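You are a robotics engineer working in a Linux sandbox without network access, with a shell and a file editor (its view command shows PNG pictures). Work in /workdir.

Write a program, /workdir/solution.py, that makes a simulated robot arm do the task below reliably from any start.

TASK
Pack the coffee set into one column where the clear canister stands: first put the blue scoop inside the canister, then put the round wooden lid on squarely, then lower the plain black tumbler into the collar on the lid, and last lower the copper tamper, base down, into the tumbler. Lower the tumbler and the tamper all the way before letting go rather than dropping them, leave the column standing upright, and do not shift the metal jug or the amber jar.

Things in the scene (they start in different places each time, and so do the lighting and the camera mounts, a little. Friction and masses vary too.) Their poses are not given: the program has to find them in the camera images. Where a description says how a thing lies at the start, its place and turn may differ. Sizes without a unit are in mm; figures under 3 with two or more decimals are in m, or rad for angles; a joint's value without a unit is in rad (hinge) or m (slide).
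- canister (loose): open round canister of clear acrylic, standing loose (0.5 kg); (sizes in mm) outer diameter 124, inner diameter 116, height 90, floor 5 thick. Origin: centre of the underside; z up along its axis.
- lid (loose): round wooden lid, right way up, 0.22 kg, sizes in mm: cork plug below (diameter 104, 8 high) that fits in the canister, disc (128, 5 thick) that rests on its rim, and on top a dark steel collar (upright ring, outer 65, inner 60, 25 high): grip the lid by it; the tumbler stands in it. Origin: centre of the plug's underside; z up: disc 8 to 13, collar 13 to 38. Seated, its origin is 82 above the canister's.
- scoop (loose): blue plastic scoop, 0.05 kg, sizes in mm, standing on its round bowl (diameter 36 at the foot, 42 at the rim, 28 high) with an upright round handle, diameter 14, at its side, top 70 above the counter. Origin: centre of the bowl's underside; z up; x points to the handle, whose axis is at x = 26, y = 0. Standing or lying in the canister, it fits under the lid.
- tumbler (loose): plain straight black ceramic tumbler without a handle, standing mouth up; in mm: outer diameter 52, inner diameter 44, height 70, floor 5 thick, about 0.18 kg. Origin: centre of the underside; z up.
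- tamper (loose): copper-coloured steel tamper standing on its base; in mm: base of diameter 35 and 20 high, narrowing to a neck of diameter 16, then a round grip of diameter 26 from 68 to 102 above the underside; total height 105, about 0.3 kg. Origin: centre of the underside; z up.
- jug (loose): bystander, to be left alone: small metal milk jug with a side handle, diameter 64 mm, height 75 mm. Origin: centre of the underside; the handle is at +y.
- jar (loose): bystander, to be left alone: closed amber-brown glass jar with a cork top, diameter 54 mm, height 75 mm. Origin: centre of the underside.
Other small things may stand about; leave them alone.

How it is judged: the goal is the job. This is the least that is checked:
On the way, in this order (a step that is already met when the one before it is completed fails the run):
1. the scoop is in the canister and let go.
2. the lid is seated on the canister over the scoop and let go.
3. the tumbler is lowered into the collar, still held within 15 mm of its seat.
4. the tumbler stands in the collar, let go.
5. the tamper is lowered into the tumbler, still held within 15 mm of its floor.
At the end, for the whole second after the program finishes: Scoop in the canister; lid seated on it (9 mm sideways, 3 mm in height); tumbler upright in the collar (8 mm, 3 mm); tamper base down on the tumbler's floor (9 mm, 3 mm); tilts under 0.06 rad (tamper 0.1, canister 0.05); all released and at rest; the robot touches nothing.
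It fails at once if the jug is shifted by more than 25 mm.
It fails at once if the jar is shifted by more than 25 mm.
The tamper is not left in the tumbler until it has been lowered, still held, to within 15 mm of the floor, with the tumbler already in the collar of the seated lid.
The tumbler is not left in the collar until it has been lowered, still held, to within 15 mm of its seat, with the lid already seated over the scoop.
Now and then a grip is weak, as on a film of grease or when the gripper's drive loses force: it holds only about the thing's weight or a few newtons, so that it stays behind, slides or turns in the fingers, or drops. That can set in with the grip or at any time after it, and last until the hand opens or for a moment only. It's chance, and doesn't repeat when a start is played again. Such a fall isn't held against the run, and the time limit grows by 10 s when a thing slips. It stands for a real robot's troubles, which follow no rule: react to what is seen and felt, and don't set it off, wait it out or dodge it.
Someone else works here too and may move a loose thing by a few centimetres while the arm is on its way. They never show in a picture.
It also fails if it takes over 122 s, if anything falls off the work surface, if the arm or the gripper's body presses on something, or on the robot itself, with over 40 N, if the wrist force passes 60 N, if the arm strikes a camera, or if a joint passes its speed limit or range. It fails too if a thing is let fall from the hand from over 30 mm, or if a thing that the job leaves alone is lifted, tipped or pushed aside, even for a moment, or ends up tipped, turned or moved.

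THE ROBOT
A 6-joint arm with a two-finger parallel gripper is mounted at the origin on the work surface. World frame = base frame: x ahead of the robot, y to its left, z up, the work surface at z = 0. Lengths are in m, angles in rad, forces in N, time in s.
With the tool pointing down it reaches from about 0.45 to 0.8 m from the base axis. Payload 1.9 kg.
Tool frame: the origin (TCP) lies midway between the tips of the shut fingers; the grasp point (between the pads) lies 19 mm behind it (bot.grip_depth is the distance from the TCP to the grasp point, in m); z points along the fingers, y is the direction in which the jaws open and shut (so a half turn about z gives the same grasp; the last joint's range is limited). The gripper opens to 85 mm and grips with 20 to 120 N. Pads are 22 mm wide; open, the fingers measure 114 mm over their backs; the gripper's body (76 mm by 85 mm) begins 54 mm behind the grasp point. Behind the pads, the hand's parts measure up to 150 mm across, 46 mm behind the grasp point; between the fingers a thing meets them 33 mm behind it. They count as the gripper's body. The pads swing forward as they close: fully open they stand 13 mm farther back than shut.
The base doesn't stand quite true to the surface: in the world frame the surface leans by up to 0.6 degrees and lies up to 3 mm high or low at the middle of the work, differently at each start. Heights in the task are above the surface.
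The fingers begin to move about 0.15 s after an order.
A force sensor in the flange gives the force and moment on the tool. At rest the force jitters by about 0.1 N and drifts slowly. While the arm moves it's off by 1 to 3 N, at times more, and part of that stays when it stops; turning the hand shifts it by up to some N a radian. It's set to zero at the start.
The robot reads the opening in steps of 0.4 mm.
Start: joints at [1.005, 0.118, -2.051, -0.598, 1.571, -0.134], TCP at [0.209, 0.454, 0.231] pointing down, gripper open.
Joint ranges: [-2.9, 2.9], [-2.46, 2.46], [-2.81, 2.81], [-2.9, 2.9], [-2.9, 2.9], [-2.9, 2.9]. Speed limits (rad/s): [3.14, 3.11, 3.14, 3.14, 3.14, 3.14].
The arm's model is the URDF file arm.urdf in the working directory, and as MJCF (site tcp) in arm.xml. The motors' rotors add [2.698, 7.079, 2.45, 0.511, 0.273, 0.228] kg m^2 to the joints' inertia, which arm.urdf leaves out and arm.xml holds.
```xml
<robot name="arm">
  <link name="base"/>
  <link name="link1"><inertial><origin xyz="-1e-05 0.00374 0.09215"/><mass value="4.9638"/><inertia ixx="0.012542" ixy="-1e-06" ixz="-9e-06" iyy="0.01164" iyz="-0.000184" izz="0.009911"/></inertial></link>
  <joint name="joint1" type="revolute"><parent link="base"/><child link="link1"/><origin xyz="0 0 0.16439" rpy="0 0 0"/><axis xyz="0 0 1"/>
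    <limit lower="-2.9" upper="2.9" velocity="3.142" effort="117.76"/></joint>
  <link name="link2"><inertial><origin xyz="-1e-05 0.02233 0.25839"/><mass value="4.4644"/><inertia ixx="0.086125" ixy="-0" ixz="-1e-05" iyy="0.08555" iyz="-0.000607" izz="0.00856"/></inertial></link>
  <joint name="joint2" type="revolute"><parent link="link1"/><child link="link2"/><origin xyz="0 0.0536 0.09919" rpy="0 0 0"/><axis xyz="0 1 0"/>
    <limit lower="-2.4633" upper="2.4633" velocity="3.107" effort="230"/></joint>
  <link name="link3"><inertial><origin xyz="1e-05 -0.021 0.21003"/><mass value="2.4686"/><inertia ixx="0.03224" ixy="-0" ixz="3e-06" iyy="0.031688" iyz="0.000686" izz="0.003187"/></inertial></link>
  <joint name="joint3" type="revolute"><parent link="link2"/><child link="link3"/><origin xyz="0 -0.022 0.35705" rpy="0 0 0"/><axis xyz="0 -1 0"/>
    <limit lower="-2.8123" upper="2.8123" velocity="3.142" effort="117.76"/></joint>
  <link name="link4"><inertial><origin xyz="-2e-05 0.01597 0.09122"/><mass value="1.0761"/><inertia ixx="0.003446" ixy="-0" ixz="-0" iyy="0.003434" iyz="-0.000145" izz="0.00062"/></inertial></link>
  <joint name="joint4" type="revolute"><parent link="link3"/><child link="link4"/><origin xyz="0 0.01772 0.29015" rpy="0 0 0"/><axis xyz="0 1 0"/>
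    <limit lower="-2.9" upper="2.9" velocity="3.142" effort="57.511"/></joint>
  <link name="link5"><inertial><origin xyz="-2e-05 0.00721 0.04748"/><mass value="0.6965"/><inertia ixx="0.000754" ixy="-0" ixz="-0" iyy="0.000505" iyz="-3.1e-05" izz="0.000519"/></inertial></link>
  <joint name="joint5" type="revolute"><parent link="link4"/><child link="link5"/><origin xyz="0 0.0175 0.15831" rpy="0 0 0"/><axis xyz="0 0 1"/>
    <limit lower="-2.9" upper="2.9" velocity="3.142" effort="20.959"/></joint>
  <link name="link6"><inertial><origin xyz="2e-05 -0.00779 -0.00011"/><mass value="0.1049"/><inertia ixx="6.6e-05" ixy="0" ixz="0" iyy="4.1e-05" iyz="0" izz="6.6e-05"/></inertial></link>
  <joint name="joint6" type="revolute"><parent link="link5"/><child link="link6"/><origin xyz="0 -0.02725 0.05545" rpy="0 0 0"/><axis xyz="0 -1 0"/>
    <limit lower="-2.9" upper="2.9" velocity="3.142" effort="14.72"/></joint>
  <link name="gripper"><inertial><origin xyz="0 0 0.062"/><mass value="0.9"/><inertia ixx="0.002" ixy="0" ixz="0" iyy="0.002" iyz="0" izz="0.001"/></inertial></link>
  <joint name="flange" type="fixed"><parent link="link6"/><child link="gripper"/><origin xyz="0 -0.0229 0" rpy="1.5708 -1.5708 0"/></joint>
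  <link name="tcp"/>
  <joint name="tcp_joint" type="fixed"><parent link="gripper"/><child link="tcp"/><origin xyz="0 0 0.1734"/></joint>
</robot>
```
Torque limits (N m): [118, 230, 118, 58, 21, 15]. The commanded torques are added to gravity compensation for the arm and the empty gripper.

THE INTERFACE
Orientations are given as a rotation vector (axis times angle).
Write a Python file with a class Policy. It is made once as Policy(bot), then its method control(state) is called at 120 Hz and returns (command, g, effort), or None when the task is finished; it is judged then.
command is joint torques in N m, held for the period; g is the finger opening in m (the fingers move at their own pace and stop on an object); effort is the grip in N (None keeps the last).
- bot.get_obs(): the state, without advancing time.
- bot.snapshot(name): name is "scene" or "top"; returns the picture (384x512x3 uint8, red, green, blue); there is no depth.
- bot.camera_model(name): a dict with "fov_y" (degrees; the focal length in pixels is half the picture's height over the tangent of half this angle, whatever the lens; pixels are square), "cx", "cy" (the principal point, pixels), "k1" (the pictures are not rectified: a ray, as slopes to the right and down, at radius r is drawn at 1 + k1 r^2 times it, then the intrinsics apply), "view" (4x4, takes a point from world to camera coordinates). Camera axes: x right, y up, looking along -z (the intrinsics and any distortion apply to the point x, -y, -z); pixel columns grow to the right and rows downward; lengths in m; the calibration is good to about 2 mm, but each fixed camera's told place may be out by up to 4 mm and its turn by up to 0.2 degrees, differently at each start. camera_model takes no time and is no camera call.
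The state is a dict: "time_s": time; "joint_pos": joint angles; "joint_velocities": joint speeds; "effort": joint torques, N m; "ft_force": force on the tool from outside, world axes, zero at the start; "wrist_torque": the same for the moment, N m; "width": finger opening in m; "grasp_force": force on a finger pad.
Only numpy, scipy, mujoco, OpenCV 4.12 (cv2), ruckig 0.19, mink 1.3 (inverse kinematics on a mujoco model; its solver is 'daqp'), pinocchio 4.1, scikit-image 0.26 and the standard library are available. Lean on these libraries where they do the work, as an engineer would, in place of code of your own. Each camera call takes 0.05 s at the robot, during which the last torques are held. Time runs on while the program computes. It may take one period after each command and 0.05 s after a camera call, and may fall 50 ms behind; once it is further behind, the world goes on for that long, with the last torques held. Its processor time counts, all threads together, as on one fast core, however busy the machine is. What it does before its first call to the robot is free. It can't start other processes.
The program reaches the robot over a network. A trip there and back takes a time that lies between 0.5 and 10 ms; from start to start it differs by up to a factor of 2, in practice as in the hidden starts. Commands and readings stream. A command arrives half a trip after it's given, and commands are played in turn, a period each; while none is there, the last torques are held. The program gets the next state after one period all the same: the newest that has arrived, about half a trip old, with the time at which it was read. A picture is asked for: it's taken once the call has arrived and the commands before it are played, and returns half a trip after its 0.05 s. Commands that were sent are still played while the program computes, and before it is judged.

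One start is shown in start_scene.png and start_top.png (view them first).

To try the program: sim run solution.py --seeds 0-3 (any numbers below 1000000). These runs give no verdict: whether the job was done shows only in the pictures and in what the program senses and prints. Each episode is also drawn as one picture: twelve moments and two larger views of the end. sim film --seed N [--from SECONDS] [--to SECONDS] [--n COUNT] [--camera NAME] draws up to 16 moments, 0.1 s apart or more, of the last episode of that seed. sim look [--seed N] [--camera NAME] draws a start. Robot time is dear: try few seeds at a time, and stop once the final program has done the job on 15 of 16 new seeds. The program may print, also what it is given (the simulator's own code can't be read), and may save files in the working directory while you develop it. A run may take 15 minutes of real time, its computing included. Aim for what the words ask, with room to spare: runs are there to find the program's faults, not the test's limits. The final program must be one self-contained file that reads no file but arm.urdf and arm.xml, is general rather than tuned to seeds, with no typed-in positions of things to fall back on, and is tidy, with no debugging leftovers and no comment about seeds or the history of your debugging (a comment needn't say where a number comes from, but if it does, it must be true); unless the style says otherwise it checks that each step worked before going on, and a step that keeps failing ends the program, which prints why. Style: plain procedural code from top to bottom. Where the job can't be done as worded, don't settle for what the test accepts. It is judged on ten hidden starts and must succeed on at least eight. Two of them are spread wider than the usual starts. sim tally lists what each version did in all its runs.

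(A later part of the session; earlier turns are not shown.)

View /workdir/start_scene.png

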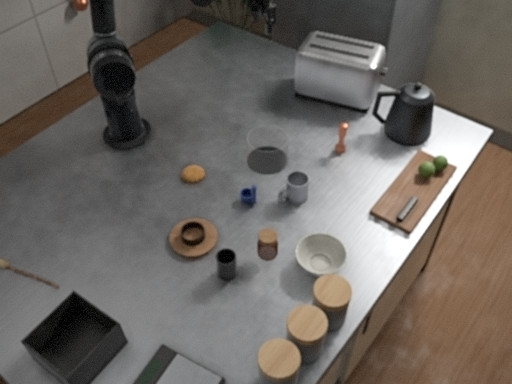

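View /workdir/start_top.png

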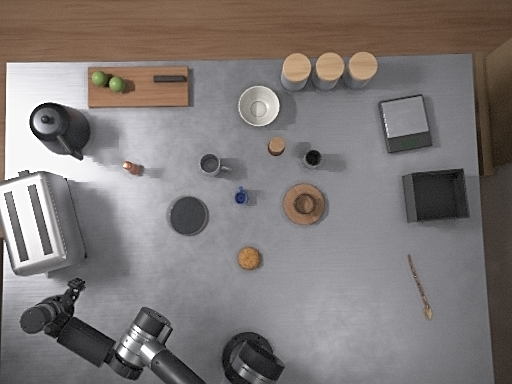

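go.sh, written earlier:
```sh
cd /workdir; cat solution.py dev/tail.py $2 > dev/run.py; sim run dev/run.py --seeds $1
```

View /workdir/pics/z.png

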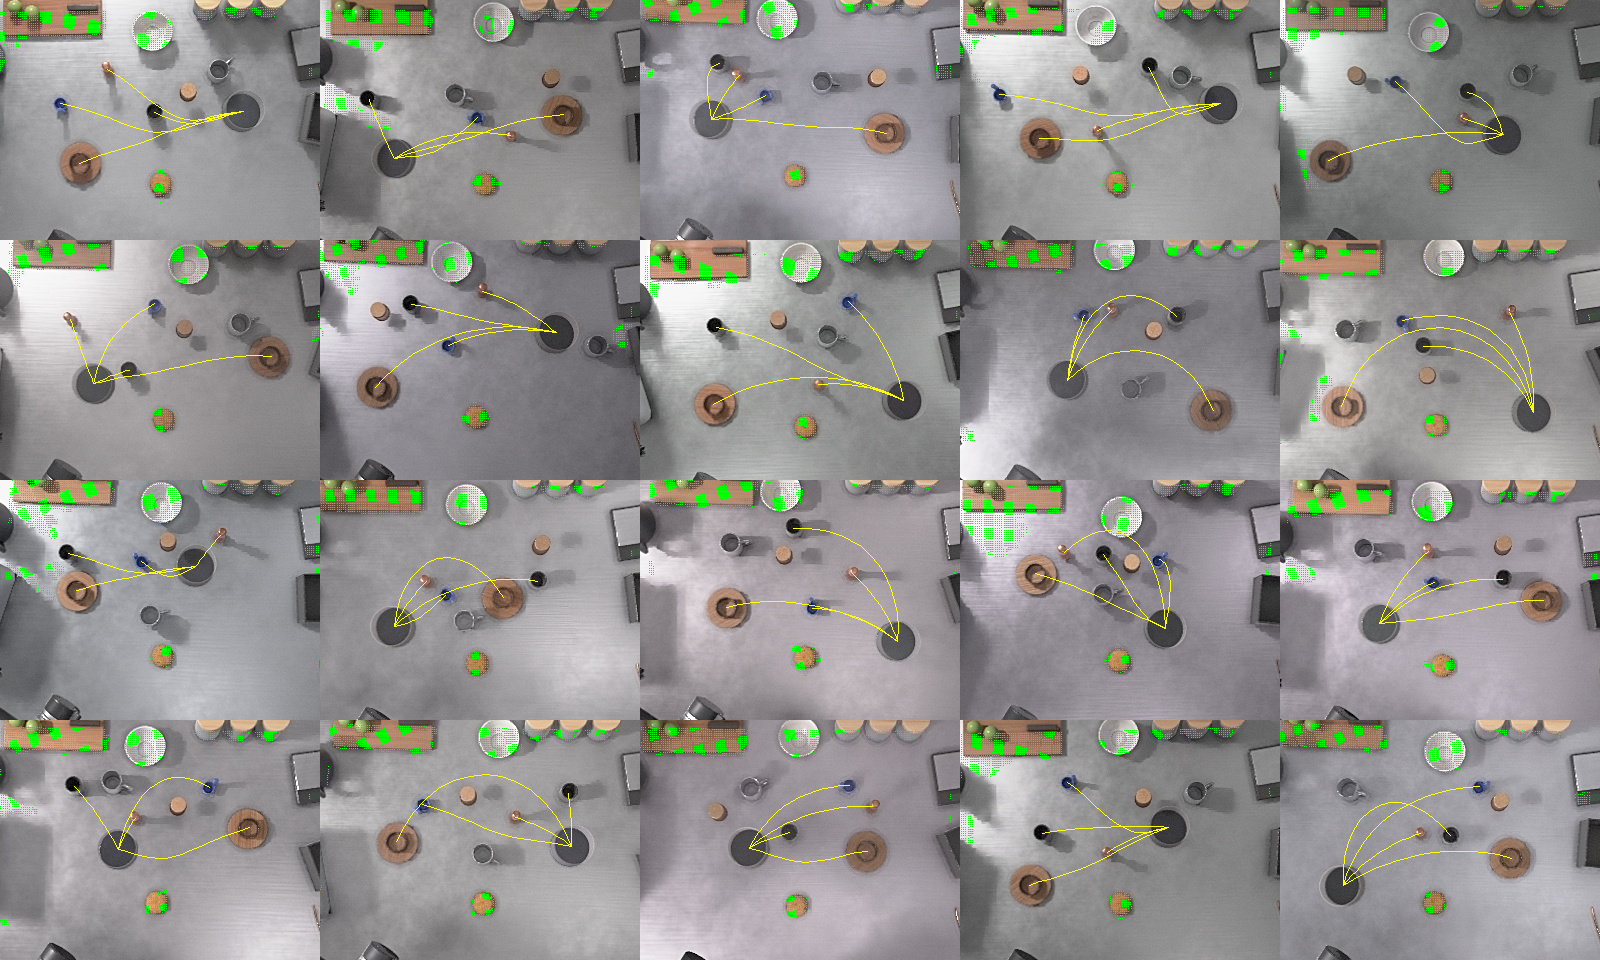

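```bash
cd /workdir; cat > dev/ed.py <<'E'
s=open('/workdir/solution.py').read()
def rep(a,b):
    global s
    assert s.count(a)==1,(s.count(a),a)
    s=s.replace(a,b)
    open('/workdir/solution.py','w').write(s)
def between(a,b,new):
    global s
    i=s.index(a); j=s.index(b,i); s=s[:i]+new+s[j:]
    open('/workdir/solution.py','w').write(s)
E
PYTHONPATH=dev python - <<'E'
from ed import *
rep('''        above, aside = max(fits, key=lambda f: f[0].score + f[1].score)
        note("cand", name, np.sort([f[0].score + f[1].score for f in fits])[::-1])
''','''        above, aside = max(fits, key=lambda pair: likeness(name, *pair))
        note("cand", name, np.sort([likeness(name, *f) for f in fits])[::-1])
''')
rep('''def find_clutter''','''def likeness(name, above, aside):
    """Ranks a candidate. The tumbler is told from the jug, which has a like outline, by its black mouth."""
    mouth = project(rig.cameras["top"], above.p + UP * HEIGHT[name] + grid(0.01, 0.005))
    darkness = sample(rig.views["top"]["dark"], mouth[None]).mean()
    return above.score + aside.score + (0.07 * darkness if name == "tumbler" else 0)


def find_clutter''')
rep('''    room = np.array([min(gap_to_things(hand, name).min(), max(gap_to_clutter(hand).min(), 0.004), 0.02)
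                     for hand in hands])
''','''    described = [gap_to_things(hand, name).min() for hand in hands]
    others = [gap_to_clutter(hand[apart(hand, rig.things[name].p) > RADIUS[name]]).min() for hand in hands]
    room = np.minimum(described, np.clip(others, 0.004, 0.02))
''')
rep('''        return total

''','''        return total + np.maximum(RADIUS[name] + 0.02 - gap_to_clutter(points * [1, 1, 0]), 0).mean()

''')
E
python dev/t5b.py | cut -d' ' -f1,13-14,19-; rm logs/*; sh dev/go.sh 3,5,6,7,8,9;  grep -hE "PRINT|held|contact|gripped|match|rim|quick|survey" logs/*.txt | cut -c1-110
```

```text
0 tumbler 1.29/0.73 1204 [0, 2, 2, 2]
1 tumbler 1.39/0.80 1459 [0, 2, 0, 2]
2 tumbler 1.20/0.58 1114 [0, 2, 2, 2]
3 tumbler 1.35/0.65 984 [0, 2, 2, 2]
4 tumbler 1.17/0.57 1015 [0, 0, 2, 2]
5 tumbler 1.08/0.61 1054 [0, 2, 0, 2]
6 tumbler 1.32/0.69 1265 [0, 2, 2, 2]
7 tumbler 1.36/0.62 1183 [0, 2, 2, 2]
8 tumbler 1.15/0.50 929 [0, 2, 2, 2]
9 tumbler 1.21/0.85 1223 [0, 0, 2, 2]
10 tumbler 1.28/0.51 1532 [0, 0, 0, 2]
11 tumbler 1.17/0.44 1149 [0, 2, 2, 2]
12 tumbler 1.38/0.98 1082 [0, 2, 2, 2]
13 tumbler 1.20/0.56 1666 [0, 2, 2, 2]
14 tumbler 1.24/0.94 1319 [0, 2, 2, 2]
15 tumbler 1.45/0.90 1214 [0, 2, 2, 2]
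16 tumbler 1.27/0.56 1080 [0, 2, 2, 2]
17 tumbler 1.10/0.60 1019 [0, 2, 2, 2]
18 tumbler 1.37/0.69 1212 [0, 2, 2, 2]
19 tumbler 1.26/0.74 1049 [0, 2, 2, 2]
seed 3: ran (75.52 s, 4.42 s of it while the program computed)
  peaks (forces smoothed over 0.04 s; joint_speed as a share of its limit): {'wrist_N': 28.03, 'joint_speed': 0.61}; upsets: ['scoop was moved 25 mm at 3.1 s']
  printed:
    4.2 The scoop has been moved.
    8.4 Trying again: the grip on the scoop is weak.
    22.9 Trying again: the scoop may not be seated.
    74.0 The coffee set is packed.
    log 10207
seed 5: ran (62.9 s, 1.96 s of it while the program computed)
  peaks (forces smoothed over 0.04 s; joint_speed as a share of its limit): {'wrist_N': 17.01, 'joint_speed': 0.61}
  printed:
    61.4 The coffee set is packed.
    log 13463
seed 6: ran (71.85 s, 3.02 s of it while the program computed)
  peaks (forces smoothed over 0.04 s; joint_speed as a share of its limit): {'wrist_N': 13.54, 'joint_speed': 0.61}
  printed:
    22.9 Trying again: the grip on the lid is weak.
    28.7 Trying again: the pose at [ 0.48 -0.23  0.01] is out of reach.
    39.0 Trying again: the pose at [ 0.48 -0.23  0.01] is out of reach.
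    48.3 Trying again: the pose at [ 0.48 -0.23  0.01] is out of reach.
    57.5 Trying again: the pose at [ 0.48 -0.24  0.01] is out of reach.
    66.8 Trying again: the pose at [ 0.48 -0.24  0.01] is out of reach.
    70.2 Stopped: the lid could not be packed in six tries.
    log 34429
seed 7: ran (90.97 s, 6.33 s of it while the program computed)
  peaks (forces smoothed over 0.04 s; joint_speed as a share of its limit): {'wrist_N': 28.64, 'joint_speed': 0.61}
  printed:
    35.9 Trying again: the move would leave a joint's range.
    45.9 Trying again: the pose at [ 0.66 -0.27  0.04] is out of reach.
    55.8 Trying again: the pose at [ 0.66 -0.27  0.04] is out of reach.
    65.7 Trying again: the pose at [ 0.66 -0.27  0.04] is out of reach.
    75.6 Trying again: the pose at [ 0.66 -0.27  0.04] is out of reach.
    85.5 Trying again: the pose at [ 0.66 -0.27  0.04] is out of reach.
    89.4 Stopped: the tumbler could not be packed in six tries.
    log 15795
seed 8: ran (64.96 s, 2.48 s of it while the program computed)
  peaks (forces smoothed over 0.04 s; joint_speed as a share of its limit): {'wrist_N': 26.99, 'joint_speed': 0.61}; upsets: ['scoop was moved 16 mm at 4.0 s']
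  printed:
    4.8 The scoop has been moved.
    63.5 The coffee set is packed.
    log 42469
seed 9: ran (62.56 s, 2.23 s of it while the program computed)
  peaks (forces smoothed over 0.04 s; joint_speed as a share of its limit): {'wrist_N': 33.19, 'joint_speed': 0.61}; upsets: ['scoop was moved 22 mm at 3.2 s']
  printed:
    4.0 The scoop has been moved.
    61.1 The coffee set is packed.
    log 04770
seed 3 drawn, picture: /workdir/pics/film_33_3.png
seed 5 drawn, picture: /workdir/pics/film_33_5.png
seed 6 drawn, picture: /workdir/pics/film_33_6.png
seed 7 drawn, picture: /workdir/pics/film_33_7.png
seed 8 drawn, picture: /workdir/pics/film_33_8.png
seed 9 drawn, picture: /workdir/pics/film_33_9.png
6 run
1.66 survey [-1.05 -0.09  0.33  1.08 -0.06  0.01  1.05  0.1  -1.25  1.51 -0.4  -0.36  0.59  1.35  5.05] lid:[3
4.00 PRINT The scoop has been moved.
4.99 match scoop [0. 0. 0.] 0.723 1.000
11.29 held scoop [ 0.9 -0.   0.8] 0.703 0.599 0.703
15.07 contact scoop True 3.715
16.51 match scoop [-1.9 -0.1 -0. ] 0.460 1.000
18.38 match lid [ 1.1 -0.3 -0. ] 0.750 1.252
23.31 gripped [2.3  1.4  0.01] 0.789 0.595
27.54 held lid [ 0.3 -0.  -0.3] 0.777 0.681 0.777
29.13 contact lid True 3.863
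30.38 match lid [ 0.9 -0.3 -0. ] 0.792 0.972
32.04 match tumbler [-0.6  0.  -0. ] 0.705 1.000
40.73 held tumbler [ 1.1  0.  24.9] 0.483 0.336 0.462
43.22 contact tumbler True 0.108
44.48 match tumbler [-0.1  0.4  0. ] 0.580 0.697
45.70 match tamper [-0.3  -0.9  -0.01] 0.745 1.000
53.91 held tamper [ 0.6 -0.   0.8] 0.739 0.521 0.739
57.21 contact tamper True -2.550
58.48 match tamper [ 4.3  -2.5  -0.01] 0.654 0.348
61.06 match lid [0.3 0.3 0. ] 0.788 1.683
61.06 match tumbler [ 2.   -1.7  -0.01] 0.592 1.361
61.06 match tamper [0.9  2.8  0.02] 0.630 1.216
61.06 PRINT The coffee set is packed.
1.89 survey [ 0.11  0.01  0.01  0.04  0.09  0.64 -0.11 -0.01  0.06 -0.08  0.58 -1.31 -0.05 10.07  6.99] lid:[4
4.18 PRINT The scoop has been moved.
5.21 match scoop [0. 0. 0.] 0.668 1.000
8.38 PRINT Trying again: the grip on the scoop is weak.
10.88 quick [4.34 2.25 0.06] 0.681
11.53 match scoop [0. 0. 0.] 0.680 1.000
17.68 held scoop [3.7 0.  7.7] 0.643 0.551 0.625
21.50 contact scoop True 5.913
22.93 PRINT Trying again: the scoop may not be seated.
28.98 match lid [0.3  1.6  0.01] 0.729 1.226
34.01 gripped [ 0.   -4.3  -0.03] 0.708 0.572
38.59 held lid [ 1.1 -0.  -0.6] 0.704 0.700 0.704
40.53 contact lid True 3.038
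41.78 match lid [0.8  0.6  0.01] 0.737 1.098
43.66 match tumbler [-0.3  0.3 -0. ] 0.758 1.000
52.99 held tumbler [-0.3  0.   1.6] 0.408 0.298 0.399
55.57 contact tumbler True -1.380
56.83 match tumbler [1.1  1.7  0.02] 0.519 0.714
58.17 match tamper [-0.3  0.  -0. ] 0.721 1.000
66.53 held tamper [ 2.6 -0.   0.5] 0.689 0.529 0.687
69.74 contact tamper True -0.880
71.02 match tamper [1.6  2.1  0.03] 0.631 0.382
74.02 match lid [0.9  1.1  0.02] 0.765 1.646
74.02 match tumbler [ 1.9  -1.4   0.01] 0.548 1.242
74.02 match tamper [-1.2   2.8   0.01] 0.642 1.167
74.02 PRINT The coffee set is packed.
1.65 survey [ 0.06 -0.68  0.57 -0.   -0.58  0.6  -0.06  0.68 -0.37  0.17 -0.01 -1.16 -0.13  6.64  7.21] lid:[5
4.42 match scoop [-0.3 -0.3 -0. ] 0.632 1.000
10.28 held scoop [-2.3  0.   0.9] 0.690 0.539 0.690
14.56 contact scoop True -3.827
16.02 match scoop [-4.9   3.2  -0.01] 0.504 1.000
17.81 match lid [-0.   0.5  0. ] 0.786 1.078
22.75 gripped [-2.   -1.2  -0.02] 0.787 0.438
26.87 held lid [ 3.4  0.  -3.2] 0.728 0.708 0.726
28.93 contact lid True 1.155
30.18 match lid [ 1.2  -0.    0.01] 0.699 0.986
31.61 match tumbler [-2.   -1.7  -0.03] 0.619 1.000
39.89 held tumbler [ 0.3  0.  -0.1] 0.520 0.302 0.520
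42.38 contact tumbler True 0.472
43.65 match tumbler [ 1.4 -1.7 -0. ] 0.616 0.763
45.31 match tamper [2.   2.   0.03] 0.735 1.000
54.24 held tamper [ 2.  -0.   3.4] 0.617 0.547 0.615
57.43 contact tamper True -0.364
58.71 match tamper [ 1.9 -1.6  0. ] 0.612 0.392
61.40 match lid [0.9  0.9  0.01] 0.762 1.673
61.40 match tumbler [ 2.8 -2.   0. ] 0.627 1.361
61.40 match tamper [2.5  0.4  0.02] 0.590 1.486
61.40 PRINT The coffee set is packed.
1.71 survey [-0.06  0.05  1.04  0.05  0.39 -0.02  0.06 -0.04 -1.66  2.    0.43 -0.46  0.4   0.39  7.31] lid:[4
3.71 match scoop [-0.6  0.3  0. ] 0.491 1.051
10.57 held scoop [-2.3  0.  -0.6] 0.639 0.617 0.639
14.66 contact scoop True -0.722
16.10 match scoop [1.4 0.3 0. ] 0.420 1.000
18.11 match lid [ 0.9 -0.   0. ] 0.546 1.257
23.02 gripped [ 0.  -0.3 -0. ] 0.492 0.571
28.34 held lid [-0.9 -0.  -1.1] 0.687 0.675 0.687
30.41 contact lid True 0.142
31.66 match lid [-1.1  -0.9  -0.01] 0.717 0.991
32.79 match tumbler [-0.9   1.4   0.01] 0.639 0.787
35.88 PRINT Trying again: the move would leave a joint's range.
42.78 match tumbler [-0.6   1.4   0.01] 0.640 0.844
45.88 PRINT Trying again: the pose at [ 0.66 -0.27  0.04] is out of reach.
52.70 match tumbler [-0.9   1.1   0.01] 0.644 0.839
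55.81 PRINT Trying again: the pose at [ 0.66 -0.27  0.04] is out of reach.
62.64 match tumbler [-0.6   0.9   0.01] 0.643 0.856
65.73 PRINT Trying again: the pose at [ 0.66 -0.27  0.04] is out of reach.
72.54 match tumbler [-0.6  0.6  0. ] 0.642 0.853
75.63 PRINT Trying again: the pose at [ 0.66 -0.27  0.04] is out of reach.
82.43 match tumbler [-0.9  0.6  0. ] 0.640 0.854
85.54 PRINT Trying again: the pose at [ 0.66 -0.27  0.04] is out of reach.
89.41 PRINT Stopped: the tumbler could not be packed in six tries.
1.64 survey [ 0.12  0.84  0.08 -0.1   0.81 -0.2  -0.12 -0.84 -0.63  0.79  0.66  0.18  0.35 -0.23  0.39] lid:[ 
4.41 match scoop [ 0.3 -0.3 -0. ] 0.599 1.000
10.78 held scoop [-0.9 -0.  -0.8] 0.456 0.602 0.456
14.44 contact scoop True 1.764
15.88 match scoop [-0.5  0.8  0. ] 0.406 1.036
17.49 match lid [-0.  -0.6 -0. ] 0.687 1.148
22.39 gripped [-1.1 -0.3  0. ] 0.656 0.540
22.93 PRINT Trying again: the grip on the lid is weak.
25.13 quick [ 1.7 -2.  -0. ] 0.686
25.62 match lid [-0.3 -0.   0. ] 0.687 1.155
28.73 PRINT Trying again: the pose at [ 0.48 -0.23  0.01] is out of reach.
35.83 match lid [ 0.3 -0.3 -0. ] 0.690 1.127
38.96 PRINT Trying again: the pose at [ 0.48 -0.23  0.01] is out of reach.
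45.17 match lid [-0.3 -0.   0. ] 0.687 1.126
48.27 PRINT Trying again: the pose at [ 0.48 -0.23  0.01] is out of reach.
54.38 match lid [ 0.3  0.  -0. ] 0.687 1.118
57.52 PRINT Trying again: the pose at [ 0.48 -0.24  0.01] is out of reach.
63.70 match lid [-0.3 -0.6  0. ] 0.686 1.121
66.79 PRINT Trying again: the pose at [ 0.48 -0.24  0.01] is out of reach.
70.22 PRINT Stopped: the lid could not be packed in six tries.
1.95 survey [ 0.81  0.23 -0.32 -0.94 -0.    0.16 -0.82 -0.23  0.92 -1.62  0.55 -0.05 -0.39  3.71 -3.71] lid:[ 
4.82 PRINT The scoop has been moved.
5.75 match scoop [ 0.   0.3 -0. ] 0.647 0.967
12.93 held scoop [ 0.8 -0.   3.7] 0.601 0.634 0.602
16.73 contact scoop True 3.805
18.16 match scoop [ 5.2  -2.6   0.03] 0.412 1.000
20.14 match lid [-0.  -0.3  0. ] 0.738 1.225
25.08 gripped [2.   0.   0.01] 0.689 0.548
29.62 held lid [0.6 0.  2.9] 0.651 0.796 0.651
31.57 contact lid True 2.389
32.82 match lid [ 2.5  -2.    0.02] 0.661 1.215
34.40 match tumbler [-0.3 -0.  -0. ] 0.683 1.000
43.64 held tumbler [-0.3  0.   1.7] 0.603 0.342 0.603
46.15 contact tumbler True -0.124
47.42 match tumbler [0.9 0.3 0. ] 0.540 0.815
48.82 match tamper [ 0.   0.3 -0. ] 0.708 1.000
57.36 held tamper [1.4 0.  0.6] 0.677 0.567 0.677
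60.54 contact tamper True -0.383
61.82 match tamper [3.1  0.4  0.01] 0.668 0.461
63.46 match lid [ 2.   -1.7   0.01] 0.707 1.654
63.46 match tumbler [ 2.1  -5.2   0.02] 0.480 1.159
63.46 match tamper [3.4  0.4  0.01] 0.626 1.093
63.46 PRINT The coffee set is packed.
```

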